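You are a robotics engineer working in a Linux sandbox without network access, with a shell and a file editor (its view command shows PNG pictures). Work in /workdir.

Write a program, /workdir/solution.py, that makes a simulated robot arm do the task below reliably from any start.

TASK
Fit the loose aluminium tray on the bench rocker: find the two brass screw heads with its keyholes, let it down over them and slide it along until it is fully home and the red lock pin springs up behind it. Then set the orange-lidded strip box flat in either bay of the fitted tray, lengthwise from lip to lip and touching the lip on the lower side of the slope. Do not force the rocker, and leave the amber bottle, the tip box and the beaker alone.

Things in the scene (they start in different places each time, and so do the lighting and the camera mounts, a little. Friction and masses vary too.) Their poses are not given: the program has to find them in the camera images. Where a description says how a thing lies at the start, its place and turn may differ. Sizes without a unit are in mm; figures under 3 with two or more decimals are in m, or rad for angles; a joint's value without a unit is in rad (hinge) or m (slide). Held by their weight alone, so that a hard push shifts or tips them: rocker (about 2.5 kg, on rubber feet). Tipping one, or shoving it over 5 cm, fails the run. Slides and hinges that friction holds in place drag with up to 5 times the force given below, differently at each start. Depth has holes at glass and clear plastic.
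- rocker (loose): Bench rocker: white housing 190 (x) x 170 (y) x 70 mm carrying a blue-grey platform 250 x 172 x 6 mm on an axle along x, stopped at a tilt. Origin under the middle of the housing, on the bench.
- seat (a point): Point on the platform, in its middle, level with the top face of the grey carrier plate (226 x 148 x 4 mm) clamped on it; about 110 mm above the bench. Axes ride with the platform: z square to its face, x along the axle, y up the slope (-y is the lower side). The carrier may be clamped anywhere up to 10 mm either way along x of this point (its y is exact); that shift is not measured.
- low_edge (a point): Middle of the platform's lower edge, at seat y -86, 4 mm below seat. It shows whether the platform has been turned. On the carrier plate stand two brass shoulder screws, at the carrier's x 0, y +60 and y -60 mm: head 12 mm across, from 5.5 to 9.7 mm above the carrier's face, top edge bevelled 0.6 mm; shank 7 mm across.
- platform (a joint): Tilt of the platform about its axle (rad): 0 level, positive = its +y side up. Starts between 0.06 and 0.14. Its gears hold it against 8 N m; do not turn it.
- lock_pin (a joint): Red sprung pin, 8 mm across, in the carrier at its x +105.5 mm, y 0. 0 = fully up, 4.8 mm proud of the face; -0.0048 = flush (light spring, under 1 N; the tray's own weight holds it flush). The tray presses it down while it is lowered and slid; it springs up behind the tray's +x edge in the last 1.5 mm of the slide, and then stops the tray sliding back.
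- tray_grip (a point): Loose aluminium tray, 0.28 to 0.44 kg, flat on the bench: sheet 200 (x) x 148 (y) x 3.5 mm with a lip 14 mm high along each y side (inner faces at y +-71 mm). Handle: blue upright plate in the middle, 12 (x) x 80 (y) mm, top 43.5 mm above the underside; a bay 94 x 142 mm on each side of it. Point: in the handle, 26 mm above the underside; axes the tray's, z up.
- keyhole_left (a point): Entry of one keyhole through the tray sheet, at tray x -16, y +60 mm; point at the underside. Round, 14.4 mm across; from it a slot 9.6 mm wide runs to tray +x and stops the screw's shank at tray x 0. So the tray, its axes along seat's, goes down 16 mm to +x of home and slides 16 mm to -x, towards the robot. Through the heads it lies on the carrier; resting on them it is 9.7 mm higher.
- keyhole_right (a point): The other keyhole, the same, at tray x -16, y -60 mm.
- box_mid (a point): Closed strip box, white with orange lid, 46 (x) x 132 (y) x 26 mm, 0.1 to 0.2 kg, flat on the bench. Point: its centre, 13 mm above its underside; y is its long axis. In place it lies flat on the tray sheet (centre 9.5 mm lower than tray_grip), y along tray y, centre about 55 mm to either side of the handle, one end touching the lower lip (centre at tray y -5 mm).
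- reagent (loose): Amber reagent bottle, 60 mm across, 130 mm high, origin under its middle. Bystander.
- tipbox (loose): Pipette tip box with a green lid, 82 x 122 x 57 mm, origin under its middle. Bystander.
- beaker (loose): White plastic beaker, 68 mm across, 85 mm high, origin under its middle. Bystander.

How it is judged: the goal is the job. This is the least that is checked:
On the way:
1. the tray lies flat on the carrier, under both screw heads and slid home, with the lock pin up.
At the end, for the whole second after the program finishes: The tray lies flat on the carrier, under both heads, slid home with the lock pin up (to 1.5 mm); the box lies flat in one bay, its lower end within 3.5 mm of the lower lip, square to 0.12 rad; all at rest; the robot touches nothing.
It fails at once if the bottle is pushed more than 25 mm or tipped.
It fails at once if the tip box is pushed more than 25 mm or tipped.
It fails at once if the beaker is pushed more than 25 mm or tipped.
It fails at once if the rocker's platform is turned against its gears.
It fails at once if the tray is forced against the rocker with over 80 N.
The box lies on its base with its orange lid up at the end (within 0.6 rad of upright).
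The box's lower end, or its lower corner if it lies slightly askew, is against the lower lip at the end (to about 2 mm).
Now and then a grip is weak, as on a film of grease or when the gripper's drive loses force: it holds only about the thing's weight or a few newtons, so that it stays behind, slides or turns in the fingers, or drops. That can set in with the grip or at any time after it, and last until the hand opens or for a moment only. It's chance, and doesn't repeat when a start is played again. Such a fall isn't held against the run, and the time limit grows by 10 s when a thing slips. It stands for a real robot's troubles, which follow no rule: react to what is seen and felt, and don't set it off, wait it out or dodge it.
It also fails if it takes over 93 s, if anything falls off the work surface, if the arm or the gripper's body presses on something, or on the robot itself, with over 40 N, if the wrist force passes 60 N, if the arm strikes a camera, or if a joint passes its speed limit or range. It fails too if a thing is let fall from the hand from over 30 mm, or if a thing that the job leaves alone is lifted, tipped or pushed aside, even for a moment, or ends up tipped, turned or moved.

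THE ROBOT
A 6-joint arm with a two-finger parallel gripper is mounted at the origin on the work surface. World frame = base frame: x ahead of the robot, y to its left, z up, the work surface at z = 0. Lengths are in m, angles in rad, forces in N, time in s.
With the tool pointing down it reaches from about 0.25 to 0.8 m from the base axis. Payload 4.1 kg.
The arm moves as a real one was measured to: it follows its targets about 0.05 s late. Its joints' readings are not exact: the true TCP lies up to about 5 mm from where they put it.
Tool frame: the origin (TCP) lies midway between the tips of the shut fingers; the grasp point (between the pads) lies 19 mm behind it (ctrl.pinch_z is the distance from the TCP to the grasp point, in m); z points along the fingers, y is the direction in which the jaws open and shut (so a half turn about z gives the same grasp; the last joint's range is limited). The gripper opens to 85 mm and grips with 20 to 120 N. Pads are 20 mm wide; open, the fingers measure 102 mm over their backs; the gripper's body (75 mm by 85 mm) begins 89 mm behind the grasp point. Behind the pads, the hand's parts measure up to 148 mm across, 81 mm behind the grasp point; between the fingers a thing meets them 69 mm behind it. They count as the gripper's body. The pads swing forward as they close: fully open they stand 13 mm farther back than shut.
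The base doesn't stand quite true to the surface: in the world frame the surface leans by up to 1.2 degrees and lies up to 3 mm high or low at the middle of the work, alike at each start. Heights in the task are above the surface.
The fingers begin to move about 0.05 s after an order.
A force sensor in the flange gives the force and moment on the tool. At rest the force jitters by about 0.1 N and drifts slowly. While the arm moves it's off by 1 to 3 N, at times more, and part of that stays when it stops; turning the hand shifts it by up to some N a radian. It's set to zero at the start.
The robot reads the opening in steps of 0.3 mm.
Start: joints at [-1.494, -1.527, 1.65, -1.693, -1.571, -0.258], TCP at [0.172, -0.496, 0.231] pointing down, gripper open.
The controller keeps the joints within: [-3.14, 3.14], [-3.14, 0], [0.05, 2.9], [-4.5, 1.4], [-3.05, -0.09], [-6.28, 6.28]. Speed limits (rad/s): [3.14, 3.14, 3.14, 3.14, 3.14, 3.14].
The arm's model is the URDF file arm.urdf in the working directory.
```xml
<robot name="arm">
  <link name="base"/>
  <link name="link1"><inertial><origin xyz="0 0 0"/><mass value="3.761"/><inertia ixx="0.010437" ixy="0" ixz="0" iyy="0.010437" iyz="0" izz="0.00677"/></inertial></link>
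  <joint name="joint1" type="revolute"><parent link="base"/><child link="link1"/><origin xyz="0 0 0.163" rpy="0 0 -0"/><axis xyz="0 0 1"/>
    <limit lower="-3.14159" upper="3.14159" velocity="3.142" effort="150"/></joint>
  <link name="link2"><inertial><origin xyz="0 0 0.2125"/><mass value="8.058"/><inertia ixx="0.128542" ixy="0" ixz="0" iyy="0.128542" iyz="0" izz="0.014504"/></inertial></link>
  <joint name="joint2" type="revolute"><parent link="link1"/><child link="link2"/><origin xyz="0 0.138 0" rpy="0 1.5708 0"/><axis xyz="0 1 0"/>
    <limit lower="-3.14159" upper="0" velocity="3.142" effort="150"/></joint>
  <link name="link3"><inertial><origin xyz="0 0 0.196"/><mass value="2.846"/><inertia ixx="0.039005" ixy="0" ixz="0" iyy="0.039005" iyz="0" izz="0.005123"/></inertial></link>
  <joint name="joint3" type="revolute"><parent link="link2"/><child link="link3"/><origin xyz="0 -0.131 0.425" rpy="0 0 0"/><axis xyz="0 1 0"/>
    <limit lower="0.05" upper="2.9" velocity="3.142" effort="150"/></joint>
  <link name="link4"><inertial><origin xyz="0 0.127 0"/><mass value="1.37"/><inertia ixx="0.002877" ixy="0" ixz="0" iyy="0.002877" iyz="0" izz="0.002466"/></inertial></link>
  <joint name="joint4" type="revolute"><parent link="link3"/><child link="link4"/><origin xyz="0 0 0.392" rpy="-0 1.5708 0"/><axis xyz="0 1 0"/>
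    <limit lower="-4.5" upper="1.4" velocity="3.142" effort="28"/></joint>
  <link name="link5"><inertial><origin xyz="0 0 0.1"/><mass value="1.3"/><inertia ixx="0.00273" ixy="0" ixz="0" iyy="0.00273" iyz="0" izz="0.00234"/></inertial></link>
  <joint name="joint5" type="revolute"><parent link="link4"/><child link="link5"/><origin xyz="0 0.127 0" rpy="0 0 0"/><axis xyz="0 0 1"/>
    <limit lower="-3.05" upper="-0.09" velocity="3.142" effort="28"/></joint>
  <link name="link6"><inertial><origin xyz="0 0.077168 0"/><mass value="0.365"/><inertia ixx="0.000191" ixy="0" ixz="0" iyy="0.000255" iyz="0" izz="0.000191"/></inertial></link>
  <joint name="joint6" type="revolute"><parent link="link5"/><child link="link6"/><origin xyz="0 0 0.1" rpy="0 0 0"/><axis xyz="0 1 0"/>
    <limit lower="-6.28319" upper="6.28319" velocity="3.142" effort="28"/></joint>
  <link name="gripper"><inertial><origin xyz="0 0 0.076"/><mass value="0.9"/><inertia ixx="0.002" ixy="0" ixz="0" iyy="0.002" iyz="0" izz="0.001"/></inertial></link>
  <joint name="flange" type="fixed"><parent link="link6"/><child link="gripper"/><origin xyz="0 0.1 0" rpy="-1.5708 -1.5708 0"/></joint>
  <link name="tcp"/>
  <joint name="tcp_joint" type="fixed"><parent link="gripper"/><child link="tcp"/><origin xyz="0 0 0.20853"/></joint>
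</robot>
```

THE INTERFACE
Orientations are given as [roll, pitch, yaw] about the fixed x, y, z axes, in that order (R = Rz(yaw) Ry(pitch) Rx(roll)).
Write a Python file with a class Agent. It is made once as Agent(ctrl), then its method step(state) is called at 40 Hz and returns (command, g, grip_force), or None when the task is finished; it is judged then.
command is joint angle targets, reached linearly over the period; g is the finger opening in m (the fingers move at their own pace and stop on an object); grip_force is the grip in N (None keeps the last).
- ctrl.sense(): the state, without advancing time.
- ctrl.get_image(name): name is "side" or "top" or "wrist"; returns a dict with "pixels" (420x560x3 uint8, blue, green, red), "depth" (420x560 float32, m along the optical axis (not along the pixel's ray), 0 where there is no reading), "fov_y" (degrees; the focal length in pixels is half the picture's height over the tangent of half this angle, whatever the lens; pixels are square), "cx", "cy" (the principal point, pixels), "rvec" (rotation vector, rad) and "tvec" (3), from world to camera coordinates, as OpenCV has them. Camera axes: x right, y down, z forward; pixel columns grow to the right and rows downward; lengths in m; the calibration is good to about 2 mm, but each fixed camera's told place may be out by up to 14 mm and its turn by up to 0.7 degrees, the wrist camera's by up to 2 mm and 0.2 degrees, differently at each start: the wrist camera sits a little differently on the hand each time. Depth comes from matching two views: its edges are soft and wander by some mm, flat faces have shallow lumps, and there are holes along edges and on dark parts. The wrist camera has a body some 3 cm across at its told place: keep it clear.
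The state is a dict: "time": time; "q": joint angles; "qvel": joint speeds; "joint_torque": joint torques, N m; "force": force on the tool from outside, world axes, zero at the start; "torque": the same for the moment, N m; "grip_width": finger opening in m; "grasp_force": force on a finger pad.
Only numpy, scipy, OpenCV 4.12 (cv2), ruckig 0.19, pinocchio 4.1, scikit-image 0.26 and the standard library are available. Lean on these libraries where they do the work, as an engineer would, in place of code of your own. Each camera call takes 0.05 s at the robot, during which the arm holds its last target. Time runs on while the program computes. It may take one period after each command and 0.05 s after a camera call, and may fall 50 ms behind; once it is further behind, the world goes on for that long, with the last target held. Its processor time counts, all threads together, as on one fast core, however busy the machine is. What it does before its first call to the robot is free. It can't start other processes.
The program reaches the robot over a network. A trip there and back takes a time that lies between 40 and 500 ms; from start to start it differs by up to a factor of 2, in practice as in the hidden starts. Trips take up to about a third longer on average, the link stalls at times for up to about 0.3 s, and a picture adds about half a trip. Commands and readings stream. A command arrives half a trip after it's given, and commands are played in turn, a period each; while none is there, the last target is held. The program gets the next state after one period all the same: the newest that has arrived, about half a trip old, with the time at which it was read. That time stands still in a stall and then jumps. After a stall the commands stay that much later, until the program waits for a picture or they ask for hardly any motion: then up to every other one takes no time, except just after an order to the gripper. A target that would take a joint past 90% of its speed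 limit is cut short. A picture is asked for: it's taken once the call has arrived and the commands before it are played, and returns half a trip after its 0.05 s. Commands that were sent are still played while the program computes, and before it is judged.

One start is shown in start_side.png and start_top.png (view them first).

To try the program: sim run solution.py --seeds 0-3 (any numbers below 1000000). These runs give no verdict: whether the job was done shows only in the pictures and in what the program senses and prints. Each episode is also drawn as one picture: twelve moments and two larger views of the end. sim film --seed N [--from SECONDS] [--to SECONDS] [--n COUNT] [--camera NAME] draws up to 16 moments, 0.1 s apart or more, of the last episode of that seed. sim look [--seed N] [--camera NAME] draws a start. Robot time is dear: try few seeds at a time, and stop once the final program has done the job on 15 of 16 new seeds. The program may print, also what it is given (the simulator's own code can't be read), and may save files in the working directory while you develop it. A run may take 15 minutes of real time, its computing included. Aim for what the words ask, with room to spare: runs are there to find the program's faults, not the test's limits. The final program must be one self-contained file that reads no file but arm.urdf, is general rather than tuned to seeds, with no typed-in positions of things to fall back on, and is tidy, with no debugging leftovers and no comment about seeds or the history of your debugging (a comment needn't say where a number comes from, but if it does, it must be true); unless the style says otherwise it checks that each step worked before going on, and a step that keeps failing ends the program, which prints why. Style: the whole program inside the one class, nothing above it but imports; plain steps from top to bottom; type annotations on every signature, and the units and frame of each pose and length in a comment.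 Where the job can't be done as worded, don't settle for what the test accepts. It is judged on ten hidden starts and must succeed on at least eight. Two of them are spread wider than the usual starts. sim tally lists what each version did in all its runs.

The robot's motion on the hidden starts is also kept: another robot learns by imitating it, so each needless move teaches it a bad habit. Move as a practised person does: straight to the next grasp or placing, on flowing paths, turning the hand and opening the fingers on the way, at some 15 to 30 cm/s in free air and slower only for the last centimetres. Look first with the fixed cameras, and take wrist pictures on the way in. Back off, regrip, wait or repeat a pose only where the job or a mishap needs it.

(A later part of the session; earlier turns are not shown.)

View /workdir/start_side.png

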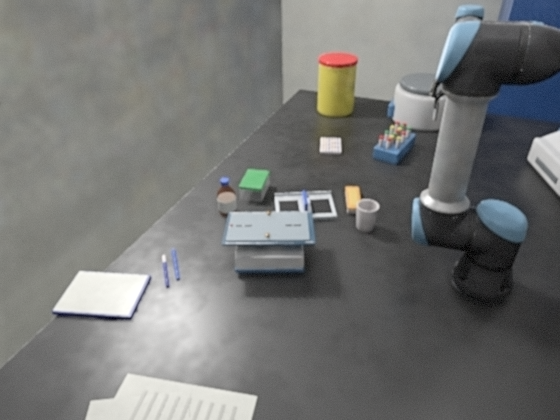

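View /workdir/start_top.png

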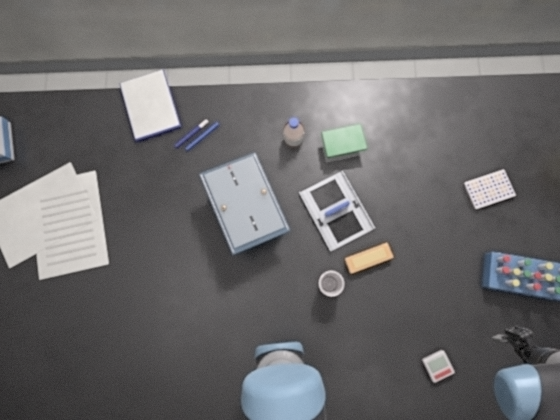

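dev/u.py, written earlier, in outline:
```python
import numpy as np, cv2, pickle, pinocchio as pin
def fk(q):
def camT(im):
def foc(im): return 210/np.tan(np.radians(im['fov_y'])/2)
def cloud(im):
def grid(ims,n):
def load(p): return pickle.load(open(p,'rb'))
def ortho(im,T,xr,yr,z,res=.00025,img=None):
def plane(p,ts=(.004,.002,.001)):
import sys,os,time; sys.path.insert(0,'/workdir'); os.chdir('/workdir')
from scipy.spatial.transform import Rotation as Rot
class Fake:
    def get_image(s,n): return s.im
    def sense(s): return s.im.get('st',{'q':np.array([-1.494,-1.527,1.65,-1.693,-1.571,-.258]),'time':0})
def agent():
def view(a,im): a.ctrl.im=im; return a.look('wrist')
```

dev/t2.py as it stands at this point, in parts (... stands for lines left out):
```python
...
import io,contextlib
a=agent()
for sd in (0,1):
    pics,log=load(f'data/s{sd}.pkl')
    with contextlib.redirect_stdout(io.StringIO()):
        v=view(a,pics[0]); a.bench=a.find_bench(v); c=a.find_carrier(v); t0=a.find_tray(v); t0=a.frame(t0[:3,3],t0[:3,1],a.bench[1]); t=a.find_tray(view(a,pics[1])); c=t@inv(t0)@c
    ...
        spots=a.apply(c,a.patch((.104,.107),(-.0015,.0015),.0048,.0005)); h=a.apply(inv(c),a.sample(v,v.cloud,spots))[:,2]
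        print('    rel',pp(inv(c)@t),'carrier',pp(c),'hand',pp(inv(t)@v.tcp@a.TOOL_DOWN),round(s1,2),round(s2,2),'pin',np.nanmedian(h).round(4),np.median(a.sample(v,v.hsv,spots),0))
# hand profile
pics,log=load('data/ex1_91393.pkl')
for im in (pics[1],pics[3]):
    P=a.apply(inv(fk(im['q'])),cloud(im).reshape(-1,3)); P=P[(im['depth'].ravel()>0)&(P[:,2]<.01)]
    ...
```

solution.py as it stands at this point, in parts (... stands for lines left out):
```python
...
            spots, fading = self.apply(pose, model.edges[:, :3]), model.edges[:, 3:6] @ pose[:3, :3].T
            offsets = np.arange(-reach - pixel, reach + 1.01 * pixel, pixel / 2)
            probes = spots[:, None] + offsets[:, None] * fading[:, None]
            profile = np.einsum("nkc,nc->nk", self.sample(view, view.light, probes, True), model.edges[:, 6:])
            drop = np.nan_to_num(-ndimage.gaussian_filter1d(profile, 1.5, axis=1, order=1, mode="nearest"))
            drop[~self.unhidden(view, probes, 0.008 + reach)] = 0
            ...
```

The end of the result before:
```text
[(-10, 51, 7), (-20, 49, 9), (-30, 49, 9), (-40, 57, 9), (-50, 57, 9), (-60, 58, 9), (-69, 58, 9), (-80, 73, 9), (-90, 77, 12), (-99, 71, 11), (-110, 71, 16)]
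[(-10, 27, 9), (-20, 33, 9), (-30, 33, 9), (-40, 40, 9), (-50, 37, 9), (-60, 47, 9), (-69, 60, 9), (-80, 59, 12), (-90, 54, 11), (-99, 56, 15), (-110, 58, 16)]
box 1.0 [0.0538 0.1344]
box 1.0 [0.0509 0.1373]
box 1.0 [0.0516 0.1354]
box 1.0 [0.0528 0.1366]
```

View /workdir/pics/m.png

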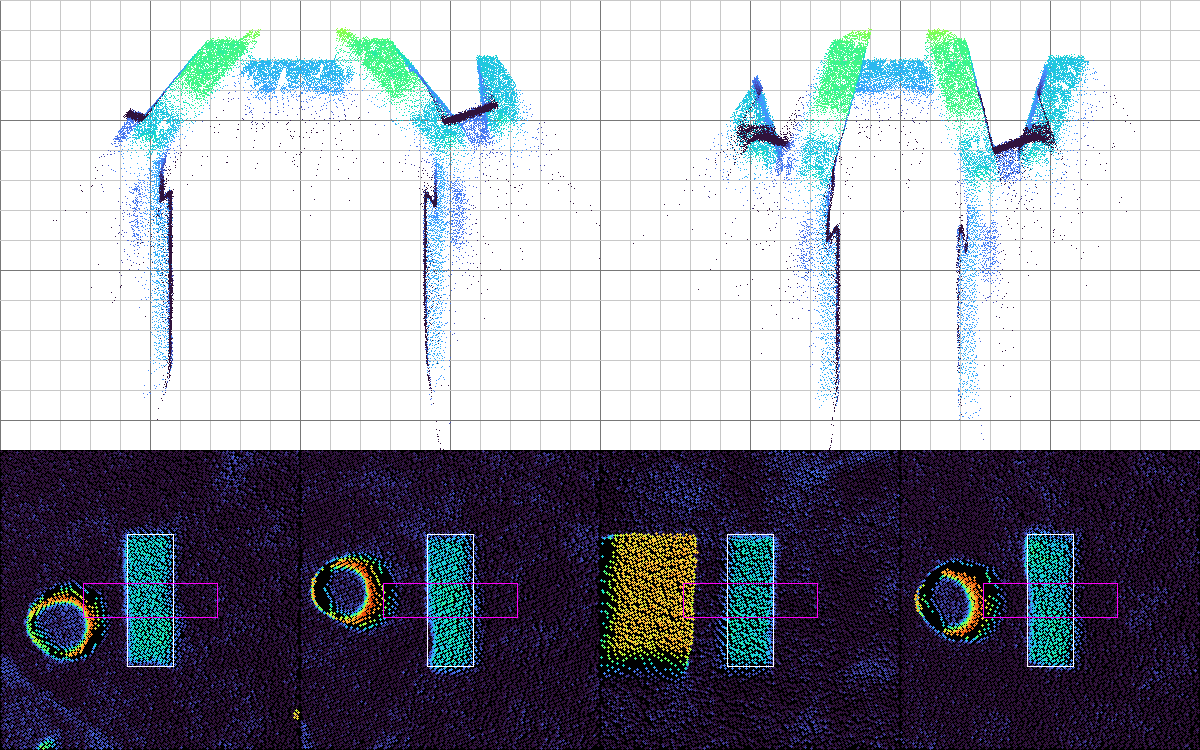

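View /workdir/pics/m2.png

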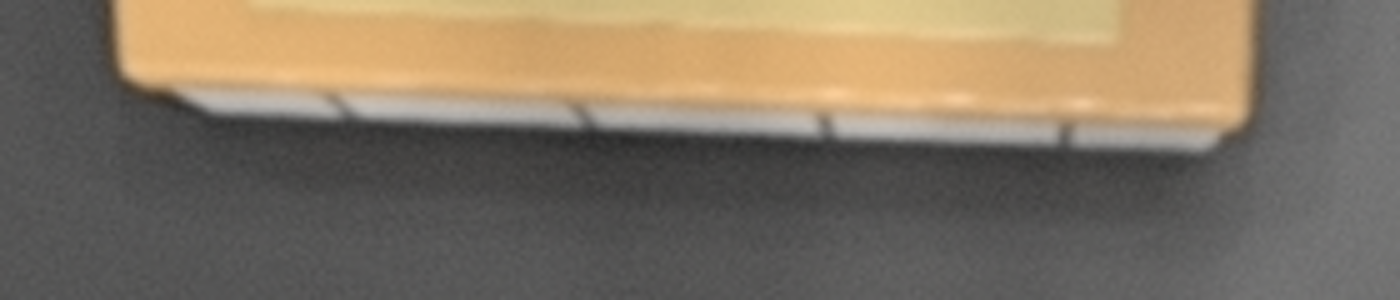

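```bash
cd /workdir; cp solution.py dev/v0.py; cat > solution.py <<'E'
from collections.abc import Callable, Generator, Iterator, Sequence
from types import SimpleNamespace
from typing import Any

import cv2
import numpy as np
import pinocchio as pin
from numpy.linalg import inv, norm
from ruckig import InputParameter, Ruckig, Trajectory
from scipy import ndimage
from scipy.spatial.transform import Rotation, Slerp


class Agent:
    """Fits the tray on the rocker, then sets the strip box in the tray.

    Units are m, rad, N and s throughout. A pose is a 4x4 matrix. Poses, points and directions
    are in the world frame unless a comment names another one:
      carrier  origin on the carrier's face midway between the screws, y up the slope, z out of the face
      tray     origin in the middle of the underside, axes as in the task
      box      origin in the middle of the underside, y along the box, z towards the lid
      tool     origin at the TCP, z along the fingers, the wrist camera on the +x side
    The job is a generator: each bare `yield` sends the present targets and lets one period pass.
    """

    Array = np.ndarray
    Thing = SimpleNamespace  # see describe_tray
    View = SimpleNamespace  # see look
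    Steps = Generator[None, None, Any]

    class Setback(Exception):
        """A step went wrong in a way that a fresh look and grasp can put right."""

    class Failure(Exception):
        """The job cannot go on."""

    PERIOD = 0.025  # s
    TRIES = 4  # grasps per thing
    SPEED = 0.28  # m/s of the TCP in free air
    JOINT_SPEED = 2.2  # rad/s at most
    GRIP = 50.0  # N
    BUMP = 30.0  # N at the wrist that stops any move
    LOOK_HEIGHT = 0.105  # m from a thing's underside up to the TCP, for the picture before a grasp
    TRAVEL_HEIGHT = 0.075  # m from the carrier's origin up to the TCP, between bench and rocker
    HOVER = 0.032  # m left under a held thing, for the picture before it is let down
    OVERTRAVEL = 0.0025  # m that a slide aims past its stop, taken up by the give of the arm

    KEYHOLE_X = 0.016  # m along carrier x from home to where the tray goes down
    SHEET_Z = 0.0035  # m, tray frame: top of the sheet
    LIP_Y = -0.071  # m, tray frame: inner face of the lower lip
    BAY_X = 0.055  # m, tray frame: middle of a bay, either side
    PIN_TOP = (0.1055, 0.0, 0.0048)  # m, carrier frame: top of the lock pin when it is up

    # Turn of the tool in a thing's frame: fingers down, jaws along x, camera over the -y side.
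    TOOL_DOWN = np.array([[0.0, -1, 0, 0], [-1, 0, 0, 0], [0, 0, -1, 0], [0, 0, 0, 1]])
    # Weights of blue, green and red that bring out an edge.
    BRIGHT = (1 / 3, 1 / 3, 1 / 3)
    WARM = (-1.0, 0.0, 1.0)

    def __init__(self, ctrl: Any) -> None:
        cv2.setNumThreads(1)
        self.ctrl = ctrl
        self.arm = pin.buildModelFromUrdf("arm.urdf")
        self.arm_data = self.arm.createData()
        self.tcp_frame = self.arm.getFrameId("tcp")
        # Rad: the lowest and the highest angle that the controller allows each joint.
        self.joint_range = np.array([[-3.14, -3.14, 0.05, -4.5, -3.05, -6.28], [3.14, 0, 2.9, 1.4, -0.09, 6.28]])
        self.tray, self.carrier, self.box = self.describe_tray(), self.describe_carrier(), self.describe_box()
        self.top_correction: np.ndarray | None = None  # pose: world as the top camera has it -> as the arm has it
        self.steps = self.job()

    def step(self, state: dict[str, Any]) -> tuple[Array, float, float] | None:
        self.state = state
        try:
            next(self.steps)
        except StopIteration:
            print("Done: the tray is home and the box lies against its lower lip.")
            return None
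        except self.Failure as reason:
            print(f"Stopped: {reason}.")
            return None
        return self.q, self.opening, self.GRIP

    # ------------------------------------------------------------------ the job

    def job(self) -> Steps:
        self.q = np.array(self.state["q"])  # rad, joint targets
        self.opening = self.tray.opening  # m, finger target
        self.parked = self.forward(self.q)  # TCP pose that leaves the fixed cameras a clear view
        self.survey()
        yield from self.handle(self.tray, self.fit_tray)
        yield from self.handle(self.box, self.load_box)

    def survey(self) -> None:
        """Find everything roughly with the top camera."""
        for _ in range(self.TRIES):
            view = self.look("top")
            self.bench = self.find_bench(view)  # pose, z out of the bench
            for thing in (self.carrier, self.tray, self.box):
                thing.pose = thing.find(view)
            missing = [thing.name for thing in (self.carrier, self.tray, self.box) if thing.pose is None]
            if not missing:
                break
        else:
            raise self.Failure(f"the top camera does not show the {' or the '.join(missing)}")
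        for thing in (self.tray, self.box):
            thing.pose = self.frame(thing.pose[:3, 3], thing.pose[:3, 1], self.bench[:3, 2])
        points = view.cloud[self.heights(view) > 0.035]
        self.obstacles = points[norm(points - self.tray.pose[:3, 3], axis=1) > 0.07]  # points, without the handle

    def handle(self, thing: Thing, work: Callable[[], Steps]) -> Steps:
        """Grasp the thing and do the work on it; after a setback, find it again and start over."""
        for attempt in range(self.TRIES):
            try:
                yield from (self.search(thing) if attempt else self.approach(thing))
                yield from self.grasp(thing)
                yield from work()
                return
            except self.Setback as setback:
                print(f"Setback at {self.state['time']:.1f} s: {setback}.")
        raise self.Failure(f"the {thing.name} is not in place after {self.TRIES} tries")

    def fit_tray(self) -> Steps:
        # Poses of the tray in the carrier frame.
        entry, home = self.shift(self.KEYHOLE_X, 0, 0), self.shift(0, 0, 0)
        yield from self.place(self.tray, self.carrier, entry, home, self.tray_is_home)
        yield from self.release(self.box.opening)

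    def load_box(self) -> Steps:
        # Poses of the box in the tray frame, in the nearer bay.
        bay = np.copysign(self.BAY_X, (inv(self.tray.pose) @ self.box.pose)[0, 3])
        home = self.shift(bay, self.LIP_Y + self.box.half[1], self.SHEET_Z)
        entry = self.shift(0, 0.004, 0) @ home
        yield from self.place(self.box, self.tray, entry, home, self.box_is_home)
        yield from self.release(self.box.opening)
        yield from self.move(self.forward(self.q) @ self.shift(0, 0, -0.06))
        view = self.look("wrist")
        seen = self.track(view, self.box, self.box.pose) and self.track(view, self.tray, self.tray.pose, self.box)
        if not (seen and self.box_is_home(view, slack=0.0005)):
            raise self.Setback("the box did not stay against the lip")

    def tray_is_home(self, view: View) -> bool:
        """Whether the tray lies flat at the end of its slots with the lock pin up behind it."""
        tray = inv(self.carrier.pose) @ self.tray.pose  # carrier frame
        flat = np.abs(self.corners(self.tray, tray)[:, 2]).max() < 0.002
        x, y, z = self.PIN_TOP
        spots = self.apply(self.carrier.pose, self.patch((x - 0.002, x + 0.002), (y - 0.002, y + 0.002), z, 0.001))
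        blue, green, red = np.median(self.sample(view, view.light, spots), axis=0)
        rise = self.apply(inv(self.carrier.pose), self.sample(view, view.cloud, spots))[:, 2]  # m, carrier z
        pin_up = red > 1.4 * max(blue, green) and np.sum(rise > z / 2) > np.sum(rise < z / 2)
        return bool(flat and abs(tray[0, 3]) < 0.0012 and pin_up)

    def box_is_home(self, view: View, slack: float = 0.0) -> bool:
        """Whether the box lies flat and square in a bay, against the lower lip; slack (m) widens that gap."""
        box = inv(self.tray.pose) @ self.box.pose  # tray frame
        corners = self.corners(self.box, box)
        flat = np.abs(corners[:, 2] - self.SHEET_Z).max() < 0.002
        in_bay = abs(abs(box[0, 3]) - self.BAY_X) < 0.012 and abs(box[0, 1]) < 0.04
        return bool(flat and in_bay and corners[:, 1].min() - self.LIP_Y < 0.001 + slack)

    # ------------------------------------------------------------------ taking and placing

    def approach(self, thing: Thing) -> Steps:
        """Go to above the thing and measure its pose with the wrist camera."""
        self.opening = thing.opening
        self.face_uphill(thing, self.carrier.pose)
        expected = thing.pose
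        if not (yield from self.travel(expected @ self.shift(0, 0, self.LOOK_HEIGHT) @ self.TOOL_DOWN)):
            raise self.Setback(f"the hand bumped into something on the way to the {thing.name}")
        found = thing.find(self.look("wrist"))
        if found is None:
            raise self.Setback(f"the wrist camera does not show the {thing.name}")
        thing.pose = found
        self.face_uphill(thing, expected)
        if self.top_correction is None:
            self.correct_survey(thing.pose @ inv(expected))

    def correct_survey(self, correction: Array) -> None:
        """Carry the top camera's error, as found on the tray (a pose), over to all else that it saw."""
        self.top_correction = correction
        self.bench = correction @ self.bench
        self.obstacles = self.apply(correction, self.obstacles)
        for thing in (self.carrier, self.box):
            thing.pose = correction @ thing.pose

    def search(self, thing: Thing) -> Steps:
        """Let go and find the thing again: from above where the hand lost it, else with the fixed cameras."""
        yield from self.release(thing.opening)
        hand = self.lost_at @ inv(self.TOOL_DOWN)
        lookout = self.frame(np.r_[hand[:2, 3], self.carrier.pose[2, 3] + 0.11], hand[:3, 1], self.bench[:3, 2])
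        yield from self.travel(lookout @ self.TOOL_DOWN)
        found = thing.find(self.look("wrist"))
        if found is not None and self.top_correction is not None:
            thing.pose = found
            self.face_uphill(thing, lookout)
            return
        for retreat in (False, True):
            if retreat:
                yield from self.travel(self.parked)
            found = thing.find(self.look("top"))
            if found is not None:
                thing.pose = found
                yield from self.approach(thing)
                return
        raise self.Failure(f"no camera shows the {thing.name} the right way up")

    def face_uphill(self, thing: Thing, like: Array) -> None:
        """Of the two poses of a thing that is alike at both ends, keep the one whose y is nearer that of `like`."""
        if thing.reversible and thing.pose[:3, 1] @ like[:3, 1] < 0:
            thing.pose = thing.pose @ np.diag([-1, -1, 1, 1])

    def grasp(self, thing: Thing) -> Steps:
        """Go down to the thing and close the fingers on it."""
        if thing.pose[2, 2] < np.cos(0.8):
            raise self.Failure(f"the {thing.name} leans too steeply to be grasped")
        along = self.roomiest_spot(thing) if thing.reversible else 0.0  # m along the thing's y
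        thing.grasp = self.shift(0, along, thing.tcp_z) @ self.TOOL_DOWN
        goal = thing.pose @ thing.grasp
        drop = -(inv(goal) @ self.forward(self.q))[2, 3]  # m along tool z
        via = self.apply(goal, np.array([0, 0, -max(0.05, drop - 0.04)]))
        if not (yield from self.move(goal, via=[via], steady=(0.0, 0.04))):
            raise self.Setback(f"the hand bumped into something above the {thing.name}")
        self.opening = 0.0
        gripped = yield from self.wait(lambda: self.state["grasp_force"] > 0.7 * self.GRIP, 1.2)
        if not (gripped and self.holds(thing) and self.state["grip_width"] < thing.width + 0.004):
            raise self.Setback(f"the fingers have no firm hold of the {thing.name}")

    def roomiest_spot(self, thing: Thing) -> float:
        """Where along the thing's y (m) to grasp, so that the fingers keep clear of tall neighbours."""
        x, y, z = self.apply(inv(thing.pose), self.obstacles).T  # m, thing's frame
        spots = np.linspace(-0.04, 0.04, 9)
        room = [np.abs(x[(z > 0.035) & (np.abs(y - spot) < 0.02)]).min(initial=0.06) for spot in spots]
        return float(spots[np.argmax(room - 0.15 * np.abs(spots))])

    def holds(self, thing: Thing) -> bool:
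        return self.state["grip_width"] > thing.width - 0.007

    def release(self, opening: float) -> Steps:
        """Open the fingers to `opening` (m), and wait until they have let go."""
        self.opening = opening
        free = min(self.state["grip_width"] + 0.005, opening - 0.002)  # m
        if not (yield from self.wait(lambda: self.state["grip_width"] > free, 2.0)):
            raise self.Failure("the fingers do not open")

    def place(self, thing: Thing, base: Thing, entry: Array, home: Array, is_home: Callable[[View], bool]) -> Steps:
        """Bring the held thing down on the base at `entry` and slide it to `home` (its poses in the base's frame).

        Each wrist picture shows both, and what it shows decides the next move.
        """
        hover = self.shift(0, 0, self.HOVER) @ entry  # base's frame
        forwards = self.unit(home[:3, 3] - entry[:3, 3])  # base's frame
        if norm((inv(base.pose @ home) @ thing.pose)[:3, 3]) > 0.05:
            yield from self.travel(base.pose @ hover @ thing.grasp, held=thing)
        slides = 0
        for _ in range(8):
            view = self.look("wrist")
            if not (self.holds(thing) and self.track(view, thing, view.tcp @ inv(thing.grasp))):
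                self.check_held(thing)
                continue
            thing.grasp = inv(thing.pose) @ view.tcp
            if not self.track(view, base, base.pose, thing):
                aside = self.shift(*(0.02 * (np.array([0, 0, 0.5]) - forwards))) @ hover
                yield from self.lift(thing, base, aside)
                continue
            if is_home(view):
                return
            off = inv(base.pose @ entry) @ thing.pose  # the thing's pose in the frame it has at the entry
            gaps = self.corners(thing, off)[:, 2]  # m under its corners
            askew = Rotation.from_matrix(off[:3, :3]).magnitude()
            if gaps.max() < 0.003 and askew < 0.06 and abs(np.cross(forwards, off[:3, 3])[2]) < 0.006:
                if slides >= 2:
                    raise self.Setback(f"the {thing.name} does not slide home")
            elif gaps.min() < 0.018 or askew > 0.06 or norm(off[:2, 3]) > 0.01:
                yield from self.lift(thing, base, hover)
                continue
            elif not (yield from self.let_down(thing, base, entry)):
                continue
            slides += 1
            goal = base.pose @ self.shift(*(self.OVERTRAVEL * forwards)) @ home @ thing.grasp
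            yield from self.move(goal, speed=0.018, held=thing, feel=(8.0, 0.005))
        raise self.Failure(f"the {thing.name} could not be lined up with the {base.name}")

    def let_down(self, thing: Thing, base: Thing, entry: Array) -> Steps:
        """Line the held thing up and lower it to `entry` (base's frame); False if it meets something early."""
        goal = base.pose @ entry @ thing.grasp
        via = goal[:3, 3] + 0.024 * base.pose[:3, 2]
        return (yield from self.move(
            goal, via=[via], steady=(0.0, 0.014), held=thing, creep=thing.creep, feel=(7.0, 0.003)))

    def lift(self, thing: Thing, base: Thing, above: Array) -> Steps:
        """Raise the held thing straight off the base, then bring it to the pose `above` (base's frame)."""
        lowest = self.corners(thing, inv(base.pose @ above) @ thing.pose)[:, 2].min()  # m
        via = self.forward(self.q)[:3, 3] + max(0.0, -lowest) * base.pose[:3, 2]
        yield from self.move(base.pose @ above @ thing.grasp, via=[via], speed=0.06, held=thing)

    def check_held(self, thing: Thing) -> None:
        if not self.holds(thing):
            raise self.Setback(f"the {thing.name} slipped out of the fingers")

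    # ------------------------------------------------------------------ moving

    def travel(self, goal: Array, held: Thing | None = None) -> Steps:
        """Go to a TCP pose in one arc: back along the fingers, across above the rocker, in along the fingers."""
        start = self.forward(self.q)
        height = self.carrier.pose[2, 3] + self.TRAVEL_HEIGHT  # m, world z
        rise, fall = (max(0.0, height - pose[2, 3]) for pose in (start, goal))
        via = [self.apply(pose, np.array([0, 0, -leg])) for pose, leg in ((start, rise), (goal, fall)) if leg > 0.005]
        return (yield from self.move(goal, via=via, steady=(0.7 * rise, 0.5 * fall), held=held))

    def move(self, goal: Array, via: Sequence[Array] = (), speed: float = SPEED,
             steady: tuple[float, float] = (0.0, 0.0), held: Thing | None = None,
             creep: float = 0.0, feel: tuple[float, float] | None = None) -> Steps:
        """Move the TCP to the pose `goal`, rounding the points `via`; False if a contact stopped it.

        speed   m/s at most
        steady  m at the start and at the end of the path over which the hand does not turn
        held    a thing whose loss stops the move and is a setback
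        creep   m at the end of the path to take slowly
        feel    the force (N) against the path's end that stops the move, and how far (m) the target may
                lead the late readings: within `creep` if that is given, else all the way
        """
        poses = self.plan_path(goal, via, speed, steady, creep)
        joints = [self.q]
        for pose in poses[1:]:
            joints.append(self.inverse(pose, joints[-1]))
        joints = np.array(joints)
        index = np.arange(len(joints))
        pace = self.JOINT_SPEED * self.PERIOD / (np.abs(np.diff(joints, axis=0)).max(axis=1) + 1e-9)
        to_go = norm(poses[:, :3, 3] - goal[:3, 3], axis=1)  # m
        backwards = self.unit((via[-1] if via else poses[0, :3, 3]) - goal[:3, 3])
        rest = self.state["force"]
        bump = max(self.BUMP, norm(rest) + 5)
        progress, brake, stopped = 0.0, 1.0, False
        while progress < index[-1] and brake > 0:
            tcp = self.forward(self.state["q"])
            rate = min(1.0, pace[int(progress)])
            if not stopped:
                self.lost_at = tcp  # TCP pose at the last reading before any mishap
                stopped = norm(self.state["force"]) > bump or (held is not None and not self.holds(held))
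            if feel and (creep == 0 or to_go[int(progress)] < creep):
                force, lead = feel
                if (self.state["force"] - rest) @ backwards > force:
                    yield from self.move(tcp)
                    return False
                ahead = min(norm(tcp[:3, 3] - goal[:3, 3]), creep or np.inf) - to_go[int(progress)]
                rate *= np.clip(3 * (1 - ahead / lead), 0.05, 1)
            if stopped:
                brake -= 0.125
            progress += rate * brake
            self.q = np.array([np.interp(progress, index, angles) for angles in joints.T])
            yield
        if held is not None:
            self.check_held(held)
        return not stopped

    def plan_path(self, goal: Array, via: Sequence[Array], speed: float, steady: tuple[float, float],
                  creep: float) -> Array:
        """TCP poses, a period apart, from the present target to `goal`; the arguments are those of move."""
        start = self.forward(self.q)
        corners = [start[:3, 3], *via, goal[:3, 3]]
        points, u = [corners[0]], np.linspace(0, 1, 60)[:, None]
        for i, corner in enumerate(via, start=1):
            back, on = points[-1] - corner, (corners[i + 1] - corner) / (1 if i == len(via) else 2)
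            a, b = (corner + self.unit(leg) * min(0.065, norm(leg)) for leg in (back, on))
            points.extend((1 - u) ** 2 * a + 2 * u * (1 - u) * corner + u**2 * b)
        points = np.array([*points, corners[-1]])
        along = np.r_[0, np.cumsum(norm(np.diff(points, axis=0), axis=1) + 1e-8)]  # m
        turns = Rotation.from_matrix([start[:3, :3], goal[:3, :3]])
        first, last = min(steady[0], 0.4 * along[-1]), max(along[-1] - steady[1], 0.5 * along[-1])
        turn_time = (turns[0].inv() * turns[1]).magnitude() / 1.0  # s, at 1 rad/s
        run = self.plan_timing(along[-1], min(speed, (last - first) / (turn_time + 1e-6)), creep)
        share = np.clip((run - first) / (last - first), 0, 1)
        poses = np.tile(np.eye(4), (len(run), 1, 1))
        poses[:, :3, :3] = Slerp([0, 1], turns)(share**2 * (3 - 2 * share)).as_matrix()
        poses[:, :3, 3] = np.column_stack([np.interp(run, along, axis) for axis in points.T])
        return poses

    def plan_timing(self, length: float, speed: float, creep: float) -> Array:
        """Distance covered (m) at each period, jerk-limited: up to `speed` (m/s), slowly for the last `creep` (m)."""
        slow = min(speed, 0.012)  # m/s
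        legs = [(length - creep, slow, speed), (length, 0.0, slow)] if creep else [(length, 0.0, speed)]
        request, run, time = InputParameter(1), [], 0.0
        request.max_acceleration, request.max_jerk = [0.8], [4.0]
        for end, end_speed, top_speed in legs:
            request.target_position, request.target_velocity, request.max_velocity = [end], [end_speed], [top_speed]
            leg = Trajectory(1)
            Ruckig(1).calculate(request, leg)
            while time <= leg.duration:
                run.append(leg.at_time(time)[0][0])
                time += self.PERIOD
            time -= leg.duration
            request.current_position, request.current_velocity = [end], [end_speed]
        return np.array([*run, length])

    def wait(self, until: Callable[[], bool], timeout: float) -> Steps:
        """Hold still until the condition is met; False if that takes over `timeout` (s)."""
        for _ in range(round(timeout / self.PERIOD)):
            if until():
                return True
            yield
        return False

    def forward(self, q: Array) -> Array:
        """TCP pose at the joint angles q (rad)."""
        pin.framesForwardKinematics(self.arm, self.arm_data, np.asarray(q))
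        return self.arm_data.oMf[self.tcp_frame].homogeneous.copy()

    def inverse(self, goal: Array, q: Array) -> Array:
        """Joint angles (rad) near q that put the TCP at the pose `goal`."""
        for _ in range(12):
            error = pin.log6(inv(self.forward(q)) @ goal).vector
            if norm(error) < 1e-5 and np.all((self.joint_range[0] < q) & (q < self.joint_range[1])):
                return q
            q = q + np.linalg.solve(pin.computeFrameJacobian(self.arm, self.arm_data, q, self.tcp_frame), error)
        raise self.Failure(f"the point {goal[:3, 3].round(3)} m is out of reach")

    # ------------------------------------------------------------------ finding things

    def look(self, camera: str) -> View:
        """Take a picture and prepare it for measuring."""
        picture = self.ctrl.get_image(camera)
        self.state = self.ctrl.sense()
        to_camera = self.shift(*picture["tvec"])  # pose: world -> camera
        to_camera[:3, :3] = Rotation.from_rotvec(picture["rvec"]).as_matrix()
        if camera == "top" and self.top_correction is not None:
            to_camera = to_camera @ inv(self.top_correction)
        depth = picture["depth"]
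        focal = depth.shape[0] / 2 / np.tan(np.radians(picture["fov_y"]) / 2)
        lens = np.array([[focal, 0, picture["cx"]], [0, focal, picture["cy"]], [0, 0, 1]])
        row, column = np.indices(depth.shape, dtype=np.float32)
        z = np.where(depth > 0, depth, np.nan)
        light = picture["pixels"].astype(np.float32) ** 2
        return SimpleNamespace(
            eye=inv(to_camera)[:3, 3],  # point
            focal=focal,  # pixels
            projection=lens @ to_camera[:3],  # world -> pixel times depth
            tcp=self.forward(self.state["q"]),  # pose
            cloud=cv2.transform(np.dstack([column * z, row * z, z]), inv(to_camera)[:3] @ self.pad(inv(lens))),
            nearest=cv2.erode(np.nan_to_num(z, nan=9.0), np.ones((5, 5), np.uint8)),  # m, least depth round a pixel
            light=light / np.percentile(light[::6, ::6], 99),  # roughly linear, 1 at the brightest parts
            hsv=cv2.cvtColor(picture["pixels"], cv2.COLOR_BGR2HSV),
        )

    def find_bench(self, view: View) -> Array:
        """Pose of the bench's surface."""
        points = view.cloud[::3, ::3].reshape(-1, 3)
        near = (np.abs(points[:, 2]) < 0.04) & (points[:, 0] > 0.2) & (norm(points, axis=1) < 0.8)
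        middle, normal = self.plane(points[near], 0.004)
        return self.frame(middle, np.array([0, 1, 0]), normal)

    def find_carrier(self, view: View) -> Array | None:
        """Pose of the carrier: on the large flat face at the height of the rocker's platform."""
        height = self.heights(view)
        for points in self.blobs(view, (height > 0.085) & (height < 0.135), 0.02):
            middle, normal = self.plane(points, 0.004)
            pose, size = self.rectangle(points[np.abs((points - middle) @ normal) < 0.008], normal)
            uphill = pose[:3, 0] * np.sign(pose[:3, 0] @ self.bench[:3, 2])
            pose, score = self.fit(view, self.carrier, self.frame(pose[:3, 3], uphill, normal), 0.016)
            if np.abs(size - (0.172, 0.25)).max() < 0.03 and score > 0.3:
                return pose
        return None

    def find_tray(self, view: View) -> Array | None:
        """Pose of the tray: round a blue handle, the right way round when the keyholes' entries look dark."""
        for blue in self.colour_masks(view, (106, 130), 0.02):
            for points in self.blobs(view, blue, 0.0002):
                middle = np.median(points, axis=0)
                around = view.cloud[::2, ::2][~blue[::2, ::2]]
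                around = around[norm(around - middle, axis=1) < 0.075]
                if len(around) < 100 or np.percentile(norm(points - middle, axis=1), 90) > 0.055:
                    continue
                sheet, normal = self.plane(around, 0.003)
                pose, _ = self.rectangle(points, normal)
                pose = pose @ self.shift(0, 0, (sheet - pose[:3, 3]) @ normal - self.SHEET_Z)
                pose, score = self.fit(view, self.tray, pose, 0.014)
                # Tray frame: the two entries, then their mirror images on the sheet.
                spots = np.array([[(x * self.KEYHOLE_X, y, self.SHEET_Z) for y in (-0.06, 0.06)] for x in (-1, 1)])
                spots = self.apply(pose, spots)
                shade = self.sample(view, view.light, spots).mean(axis=2)
                visible = self.unhidden(view, spots, 0.016).all(axis=0)
                if score > 0.6 and visible.any():
                    return pose if np.sum((shade[1] - shade[0])[visible]) > 0 else pose @ np.diag([-1, -1, 1, 1])
        return None

    def find_box(self, view: View) -> Array | None:
        """Pose of the box, from its orange lid."""
        for orange in self.colour_masks(view, (6, 31), 0.012):
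            for points in self.blobs(view, orange, 0.002):
                middle, normal = self.plane(points, 0.002)
                pose, _ = self.rectangle(points[np.abs((points - middle) @ normal) < 0.006], normal)
                pose, score = self.fit(view, self.box, pose @ self.shift(0, 0, -self.box.top), 0.01)
                if score > 0.45:
                    return pose
        return None

    def track(self, view: View, thing: Thing, guess: Array, cover: Thing | None = None) -> bool:
        """Measure the pose of a thing near the pose `guess`, partly under `cover`; False if it is not there."""
        pose, score = self.fit(view, thing, guess, 0.007, cover)
        if score < 0.5:
            if cover is None:
                # It may have sagged or tipped in the fingers: start from the plane of its face.
                points = self.sample(view, view.cloud, self.apply(guess, thing.faces))
                points = points[np.abs(self.apply(inv(guess), points)[:, 2] - thing.top) < 0.045]
                if len(points) < 50:
                    return False
                middle, normal = self.plane(points, 0.002)
                guess = self.frame(guess[:3, 3], guess[:3, 1], normal)
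                guess = guess @ self.shift(0, 0, (middle - guess[:3, 3]) @ normal - thing.top)
            pose, score = self.fit(view, thing, guess, 0.02, cover)
        if score >= 0.5:
            thing.pose = pose
        return score >= 0.5

    def fit(self, view: View, thing: Thing, pose: Array, reach: float,
            cover: Thing | None = None) -> tuple[Array, float]:
        """Refine a pose, at first up to `reach` (m) out, by matching edges to the colours and faces to the depth.

        Also gives the share of the visible edge spots that agree, for the worse of the thing's x and y.
        """
        pixel = norm(pose[:3, 3] - view.eye) / view.focal  # m across a pixel at the thing
        for reach in np.geomspace(max(reach, 2.5 * pixel), 2.5 * pixel, 4):
            spots, across, visible, found = self.match_edges(view, thing, pose, reach, pixel, cover)
            faces, up = self.apply(pose, thing.faces), pose[:3, 2]
            rise = (self.sample(view, view.cloud, faces) - faces) @ up
            level = (np.abs(rise) < reach + 0.001) & self.uncovered(view, faces, cover)
            # Each match asks one point of the thing to move into a plane; a weak pull holds the rest still.
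            arms = np.vstack([spots[found], faces[level]]) - pose[:3, 3]
            normals = np.vstack([across[found], np.tile(up, (level.sum(), 1))])
            gaps = np.r_[np.sum(across * (view.eye - spots), axis=1)[found], rise[level]]
            weights = np.r_[np.full(found.sum(), 2.0), np.full(level.sum(), 0.7)] / pixel
            rows = np.hstack([normals, np.cross(arms, normals)]) * weights[:, None]
            rows, target = np.vstack([rows, np.diag([100] * 3 + [10] * 3)]), np.r_[gaps * weights, np.zeros(6)]
            change = np.zeros(6)  # shift (m) and rotation vector (rad)
            for scale in np.geomspace(2 * reach / pixel, 1, 8):
                trust = 1 / np.hypot(1, (rows @ change - target) / scale)
                change = np.linalg.lstsq(rows * trust[:, None], target * trust, rcond=None)[0]
            pose = self.frame(pose[:3, 3] + change[:3], *Rotation.from_rotvec(change[3:]).apply(pose[:3, 1:3].T))
        agree = found.copy()
        agree[found] = np.abs(rows @ change - target)[:found.sum()] < 3
        sides = [np.abs(thing.edges[:, 3 + axis]) > 0.7 for axis in (0, 1)]
        return pose, min(np.sum(agree & side) / max(np.sum(visible & side), 12) for side in sides)

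    def match_edges(self, view: View, thing: Thing, pose: Array, reach: float, pixel: float,
                    cover: Thing | None) -> tuple[Array, Array, Array, Array]:
        """Search up to `reach` (m) across each edge spot, in steps of half a `pixel` (m).

        Gives the spots, the normals of the planes through the eye in which their edges were seen,
        which spots are in view, and for which an edge was found.
        """
        spots, fading = self.apply(pose, thing.edges[:, :3]), thing.edges[:, 3:6] @ pose[:3, :3].T
        facing = np.sum(fading * (view.eye - spots), axis=1) > 0
        spots = spots - thing.skirt * facing[:, None] * pose[:3, 2]
        offsets = np.arange(-reach - pixel, reach + 1.01 * pixel, pixel / 2)
        probes = spots[:, None] + offsets[:, None] * fading[:, None]
        profile = np.einsum("nkc,nc->nk", self.sample(view, view.light, probes, cv2.INTER_CUBIC), thing.edges[:, 6:])
        drop = np.nan_to_num(-ndimage.gaussian_filter1d(profile, 1.5, axis=1, order=1, mode="nearest"))
        clear = self.unhidden(view, probes, 0.009 + reach + thing.skirt) & self.uncovered(view, probes, cover)
        drop[~clear] = 0
        best = 1 + drop[:, 1:-1].argmax(axis=1)
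        left, peak, right = (drop[np.arange(len(best)), best + i] for i in (-1, 0, 1))
        found = (peak > 0.004) & (peak >= np.maximum(left, right)) & (np.minimum(left, right) > 0)
        offset = offsets[best] + pixel / 4 * (left - right) / np.minimum(left - 2 * peak + right, -1e-9)
        sight = spots + offset[:, None] * fading - view.eye
        across = self.unit(np.cross(sight, np.cross(fading, pose[:3, 2])))
        return spots, across, clear[:, len(offsets) // 2] | found, found

    def sample(self, view: View, image: Array, points: Array, method: int = cv2.INTER_NEAREST) -> Array:
        """Values of one of a view's images where the points show; NaN outside the picture."""
        pixels = self.apply(view.projection, points).reshape(len(points), -1, 3)
        where = (pixels[..., :2] / pixels[..., 2:]).astype(np.float32)
        values = cv2.remap(image, where, None, method, borderValue=(np.nan,) * 3)
        return values.reshape(points.shape[:-1] + image.shape[2:])

    def unhidden(self, view: View, points: Array, margin: float) -> Array:
        """Which points have nothing over `margin` (m) in front of them in the depth picture."""
        return self.sample(view, view.nearest, points) > self.apply(view.projection, points)[..., 2] - margin

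    def uncovered(self, view: View, points: Array, cover: Thing | None) -> Array:
        """Which points are seen past the outline of `cover`, with 2 mm to spare."""
        clear = np.ones(points.shape[:-1], bool)
        if cover is not None:
            eye, points = (self.apply(inv(cover.pose), p) for p in (view.eye, points))  # cover's frame
            for z in (0.0, cover.top):
                hit = eye[:2] + (points - eye)[..., :2] * (z - eye[2]) / (points - eye)[..., 2:]
                clear &= (np.abs(hit) > np.add(cover.half, 0.002)).any(axis=-1)
        return clear

    def heights(self, view: View) -> Array:
        """Height (m) of each pixel above the bench; NaN outside the arm's reach."""
        x, y = view.cloud[..., 0], view.cloud[..., 1]
        radius = np.hypot(x, y)
        height = (view.cloud - self.bench[:3, 3]) @ self.bench[:3, 2]
        return np.where((x > 0) & (radius > 0.22) & (radius < 0.9), height, np.nan)

    def colour_masks(self, view: View, hues: tuple[int, int], above: float) -> Iterator[Array]:
        """Pixels of these OpenCV hues more than `above` (m) over the bench, at several least saturations."""
        hue, saturation, value = cv2.split(view.hsv)
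        mask = (hue > hues[0]) & (hue < hues[1]) & (value > 40) & (self.heights(view) > above)
        return (mask & (saturation > least) for least in (55, 90, 35))

    def blobs(self, view: View, mask: Array, area: float) -> Iterator[Array]:
        """The points of each of a mask's largest patches that cover over `area` (m^2)."""
        labels, _ = ndimage.label(mask)
        for label in 1 + np.argsort(-np.bincount(labels.ravel())[1:])[:8]:
            points = view.cloud[labels == label].astype(float)
            if len(points) > 10 and len(points) * (norm(points[0] - view.eye) / view.focal) ** 2 > area:
                yield points

    # ------------------------------------------------------------------ what the things look like

    def describe_tray(self) -> Thing:
        """The tray, known by the dark mats in its bays. Lengths in m, in the thing's own frame."""
        bays = (-self.BAY_X, self.BAY_X)
        return SimpleNamespace(
            name="tray",
            find=self.find_tray,
            pose=None,
            grasp=None,  # pose of the tool in the thing's frame
            edges=np.vstack([self.outline(x, (0.0347, 0.0447), 0.0037, -1, self.BRIGHT) for x in bays]),
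            faces=np.vstack([self.patch((x - 0.03, x + 0.035), (-0.06, 0.06), 0.0036, 0.005) for x in bays]),
            half=(0.1, 0.074),  # half its size along x and y
            top=self.SHEET_Z,  # z of the face that the cameras see
            skirt=0.0,  # how far the face's colour runs down its sides
            reversible=False,  # whether a half turn about z leaves it the same
            width=0.012,  # between the fingers
            opening=0.034,  # of the fingers before the grasp
            tcp_z=0.01,  # z of the TCP at the grasp
            creep=0.0115,  # last part of its way down, taken by feel
        )

    def describe_box(self) -> Thing:
        """The box, known by its lid, whose rounded rim looks a little small. Fields as for the tray."""
        return SimpleNamespace(
            name="box", find=self.find_box, pose=None, grasp=None,
            edges=self.outline(0, (0.0226, 0.0656), 0.026, 1, self.WARM),
            faces=self.patch((-0.018, 0.018), (-0.06, 0.06), 0.026, 0.004),
            half=(0.023, 0.066), top=0.026, skirt=0.005, reversible=True,
            width=0.046, opening=0.06, tcp_z=0.005, creep=0.003,
        )

    def describe_carrier(self) -> Thing:
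        """The carrier: its rim, slots and screw heads, and the white lines on the platform. Fields as for the tray."""
        edges = [self.outline(0, (0.1128, 0.0738), 0, 1, self.BRIGHT)]
        faces = [self.patch((-0.11, 0.11), (-0.068, 0.068), 0, 0.004)]
        angle = np.linspace(0, 2 * np.pi, 24, endpoint=False)
        ring = np.column_stack([np.cos(angle), np.sin(angle), 0 * angle])
        for side in (-1, 1):
            edges.append(self.outline(side * 0.07, (0.0222, 0.0043), 0, -1, self.BRIGHT))
            edges.append(np.hstack([(0, side * 0.06, 0.009) + 0.006 * ring, ring, np.tile(self.WARM, (len(ring), 1))]))
            for fading in (-1, 1):
                y = side * 0.0812 + fading * 0.0013
                edges.append(self.edge((-0.1, y, -0.004), (0.1, y, -0.004), (0, fading), self.BRIGHT))
            faces.append(self.patch((-0.11, 0.11), (side * 0.08, side * 0.08), -0.004, 0.001))
        return SimpleNamespace(
            name="carrier", find=self.find_carrier, pose=None, edges=np.vstack(edges), faces=np.vstack(faces), skirt=0.0)

    def outline(self, x: float, half: tuple[float, float], z: float, sign: int, colour: Sequence[float]) -> Array:
        """Edges of a rectangle about (x, 0, z), in m; its colour fades outwards (sign 1) or inwards (-1)."""
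        a, b = half
        edges = []
        for side in (-1, 1):
            edges.append(self.edge((x + side * a, 0.003 - b, z), (x + side * a, b - 0.003, z), (side * sign, 0), colour))
            edges.append(self.edge((x + 0.003 - a, side * b, z), (x + a - 0.003, side * b, z), (0, side * sign), colour))
        return np.vstack(edges)

    @staticmethod
    def edge(start: Sequence[float], end: Sequence[float], fading: tuple[int, int], colour: Sequence[float]) -> Array:
        """Spots along an edge; a row is the point (m, thing's frame), the way its colour fades, and that colour."""
        count = max(3, int(norm(np.subtract(end, start)) / 0.003))
        return np.hstack([np.linspace(start, end, count), np.tile([*fading, 0, *colour], (count, 1))])

    @staticmethod
    def patch(xs: tuple[float, float], ys: tuple[float, float], z: float, pitch: float) -> Array:
        """A level grid of points (m, thing's frame) between the given bounds."""
        x, y = np.meshgrid(np.arange(xs[0], xs[1] + 1e-6, pitch), np.arange(ys[0], ys[1] + 1e-6, pitch))
        return np.column_stack([x.ravel(), y.ravel(), np.full(x.size, z)])

    # ------------------------------------------------------------------ geometry (m, in the arguments' frame)

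    def corners(self, thing: Thing, pose: Array) -> Array:
        """The corners of a thing's underside when it has this pose."""
        return self.apply(pose, np.array([(x, y, 0) for x in (-1, 1) for y in (-1, 1)]) * (*thing.half, 0))

    def rectangle(self, points: Array, normal: Array) -> tuple[Array, Array]:
        """Pose (y along it) and size of the least rectangle round the points, seen along the normal."""
        axes = self.frame(np.zeros(3), np.array([0, 1, 0]), normal)[:3, :3]
        local = points @ axes
        corners = cv2.boxPoints(cv2.minAreaRect(local[:, :2].astype(np.float32))).astype(float)
        short, long = sorted((corners[1] - corners[0], corners[2] - corners[1]), key=norm)
        middle = axes @ np.r_[corners.mean(axis=0), np.median(local[:, 2])]
        return self.frame(middle, axes @ np.r_[long, 0], normal), norm([short, long], axis=1)

    @staticmethod
    def plane(points: Array, tolerance: float) -> tuple[Array, Array]:
        """A point on, and the upward normal of, the plane that most points lie within `tolerance` of."""
        near = points
        for limit in tolerance * np.array([4, 2, 1.5, 1, 1]):
            middle = near.mean(axis=0, dtype=float)
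            normal = np.linalg.eigh(np.cov(near.T))[1][:, 0]
            gap = np.abs((points - middle) @ normal)
            near = points[gap <= max(limit, np.median(gap))]
        return middle, np.copysign(1, normal[2]) * normal

    def frame(self, origin: Array, y: Array, z: Array) -> Array:
        """The pose with this origin and z axis whose y axis is nearest to y."""
        x = self.unit(np.cross(y, z))
        pose = self.shift(*origin)
        pose[:3, :3] = np.column_stack([x, np.cross(z, x), z])
        return pose

    @staticmethod
    def shift(x: float, y: float, z: float) -> Array:
        pose = np.eye(4)
        pose[:3, 3] = x, y, z
        return pose

    @staticmethod
    def pad(matrix: Array) -> Array:
        pose = np.eye(4)
        pose[:3, :3] = matrix
        return pose

    @staticmethod
    def apply(pose: Array, points: Array) -> Array:
        return points @ pose[:3, :3].T + pose[:3, 3]

    @staticmethod
    def unit(vectors: Array) -> Array:
        return vectors / (norm(vectors, axis=-1, keepdims=True) + 1e-12)
E
cat > dev/t4.py <<'E'
from u import *
import glob
a=agent(); F=a.fit; sc=[]
def fit(*k): r=F(*k); sc.append((k[1].name[0],round(float(r[1]),2))); return r
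a.fit=fit
for f in sorted(glob.glob('data/start*.pkl')):
    a.ctrl.im=load(f)['top']; t=time.process_time(); sc.clear(); a.survey(); print(f[10:-4],pp(a.carrier.pose),sc,round(time.process_time()-t,3),round(a.tray.pose[0,0],2),a.roomiest_spot(a.box))
for sd in (0,1):
    pics,log=load(f'data/s{sd}.pkl'); a.ctrl.im=pics[0]; a.top_correction=None; a.survey(); e=a.tray.pose; a.tray.pose=a.find_tray(view(a,pics[1])); a.correct_survey(a.tray.pose@inv(e))
    for i,im in enumerate(pics):
        if i<3: continue
        t0=time.process_time(); v=view(a,im); sc.clear()
        a.track(v,a.tray,v.tcp@inv(a.shift(0,0,.01)@a.TOOL_DOWN) if i<7 else a.tray.pose); a.track(v,a.carrier,a.carrier.pose,a.tray); c,t=a.carrier.pose,a.tray.pose
        spots=a.apply(c,a.patch((.1035,.1075),(-.002,.002),.0048,.001)); h=a.apply(inv(c),a.sample(v,v.cloud,spots))[:,2]
        print(i,'rel',pp(inv(c)@t),'carrier',pp(c),sc,'pin',np.nanmedian(h).round(4),np.median(a.sample(v,v.light,spots),0),a.tray_is_home(v),round(time.process_time()-t0,3))
# lid skirt
pics,log=load('data/ex1_91393.pkl'); a.ctrl.im=pics[0]; a.top_correction=None; a.survey(); a.box.skirt=0; B=a.find_box(view(a,pics[1]))
for im in pics[3:5]:
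    v=view(a,im); sp,ac,vis,fo=a.match_edges(v,a.box,B,.006,.0007,None); eye=a.apply(inv(B),v.eye); m=fo&(a.box.edges[:,3]*np.sign(eye[0])>.9)
    print(eye,m.sum(),np.median((np.sum(ac*(v.eye-sp),1)/(ac@B[:3,2]))[m]))
E
cd dev; OMP_NUM_THREADS=1 python t4.py
```

```text
0   593.02   155.45   112.66 |   123.0    -12.4   -398.9 [('c', 0.85), ('t', 0.95), ('b', 1.0)] 0.161 0.91 0.0
1   437.55   289.66   104.33 |    87.3    -16.3    358.0 [('c', 0.74), ('t', 0.99), ('b', 1.0)] 0.166 0.89 0.0
117   479.84   319.13   107.37 |   108.0     -7.4   -121.9 [('c', 0.62), ('t', 0.96), ('b', 1.0)] 0.128 1.0 -0.02
120   476.22   229.84    98.77 |    99.4    -15.5    125.4 [('c', 0.74), ('t', 0.97), ('b', 1.0)] 0.137 0.99 0.0
136   463.33   162.00   112.79 |   129.8    -23.4   -100.9 [('c', 0.92), ('t', 1.0), ('b', 1.0)] 0.123 0.95 0.0
137   456.59   308.36   103.75 |    96.3    -19.4     98.3 [('c', 0.68), ('t', 0.96), ('b', 1.0)] 0.131 1.0 0.0
145   553.38   263.75    95.89 |   134.0    -12.1   -235.5 [('c', 0.79), ('t', 0.11), ('t', 0.32), ('t', 0.99), ('b', 1.0)] 0.168 0.92 0.0
152   434.23   254.64    95.13 |    93.3     -1.1     27.7 [('c', 0.72), ('t', 0.26), ('t', 0.31), ('t', 0.35), ('t', 0.97), ('b', 1.0)] 0.249 0.99 0.0
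2   559.13   229.53   120.40 |   107.4    -18.7   -331.9 [('c', 0.83), ('t', 1.0), ('b', 1.0)] 0.156 0.99 0.0
3   456.74   278.69   110.50 |    53.9    -11.9     61.2 [('c', 0.76), ('t', 0.31), ('t', 0.98), ('b', 1.0)] 0.146 0.93 0.0
4   530.80   330.92    99.92 |   114.6    -11.1   -345.3 [('c', 0.71), ('t', 0.29), ('t', 0.99), ('b', 1.0)] 0.137 1.0 -0.02
5   547.63   147.10   104.10 |    61.5    -10.4   -181.7 [('c', 0.86), ('t', 0.22), ('t', 0.91), ('b', 1.0)] 0.171 0.88 0.0
6   546.63   215.35   114.20 |   127.1    -14.0    -93.6 [('c', 0.74), ('t', 0.24), ('t', 0.22), ('t', 0.9), ('b', 1.0)] 0.172 0.93 -0.02
7   543.52   138.12   102.30 |    91.8    -20.4   -214.4 [('c', 0.94), ('t', 0.96), ('b', 1.0)] 0.125 1.0 0.0
3 rel    18.66     1.03    22.68 |    -1.8     -0.1     -2.4 carrier   585.91   154.18   114.05 |   132.4    -24.2   -401.9 [('t', 0.98), ('c', 0.98)] pin 0.0261 [0.0968 0.0968 0.0968] False 0.066
4 rel    16.10    -0.33    13.05 |     3.4      0.4     -1.2 carrier   585.81   154.11   113.98 |   132.1    -24.9   -401.8 [('t', 0.98), ('c', 0.99)] pin 0.0167 [0.094  0.094  0.0968] False 0.071
5 rel    16.23    -0.34     0.37 |     5.4     -0.4     -0.7 carrier   585.81   154.27   113.57 |   130.5    -22.8   -401.5 [('t', 0.98), ('c', 0.94)] pin 0.0039 [0.3338 0.3236 0.3186] False 0.071
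6 rel    -0.60    -0.02     0.52 |     5.9     -1.2     -0.2 carrier   585.21   154.23   113.71 |   131.0    -24.0   -401.6 [('t', 0.98), ('c', 1.0)] pin 0.0046 [0.2015 0.1975 0.806 ] True 0.068
7 rel    -0.34     0.01     0.20 |     2.0      0.3     -0.2 carrier   585.60   154.03   113.87 |   132.5    -24.4   -401.2 [('t', 1.0), ('c', 1.0)] pin 0.0043 [0.2143 0.2143 0.7901] True 0.072
3 rel    20.00    -3.24    25.59 |     0.5    -23.7      5.5 carrier   452.89   273.62   109.02 |    73.2      5.8    345.1 [('t', 0.98), ('c', 0.93)] pin 0.031 [0.0835 0.0809 0.0835] False 0.066
4 rel    16.11    -0.19    13.06 |     1.4      0.2     -1.3 carrier   452.74   272.97   111.58 |    75.1    -21.0    343.5 [('t', 0.98), ('c', 0.95)] pin 0.0167 [0.0784 0.0784 0.0784] False 0.064
5 rel    16.19    -0.10    -0.02 |     2.8     -0.2     -2.1 carrier   452.82   273.00   111.48 |    76.4    -20.0    343.6 [('t', 0.99), ('c', 0.94)] pin 0.0035 [0.7901 0.7666 0.7511] False 0.067
6 rel    -0.90     0.10     0.92 |     9.4     -3.3      0.1 carrier   452.10   272.54   110.85 |    68.0    -19.5    343.1 [('t', 1.0), ('c', 1.0)] pin 0.0056 [0.1936 0.1859 0.8546] True 0.065
7 rel    -0.46     0.06     0.62 |     7.5     -1.6     -0.8 carrier   452.24   272.64   111.19 |    69.3    -20.5    344.6 [('t', 1.0), ('c', 1.0)] pin 0.0052 [0.2169 0.2085 0.8174] True 0.062
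[-0.0688 -0.0342  0.3653] 41 -0.01776371528802348
[-0.0705 -0.0356  0.2851] 41 -0.013292151911610596
```

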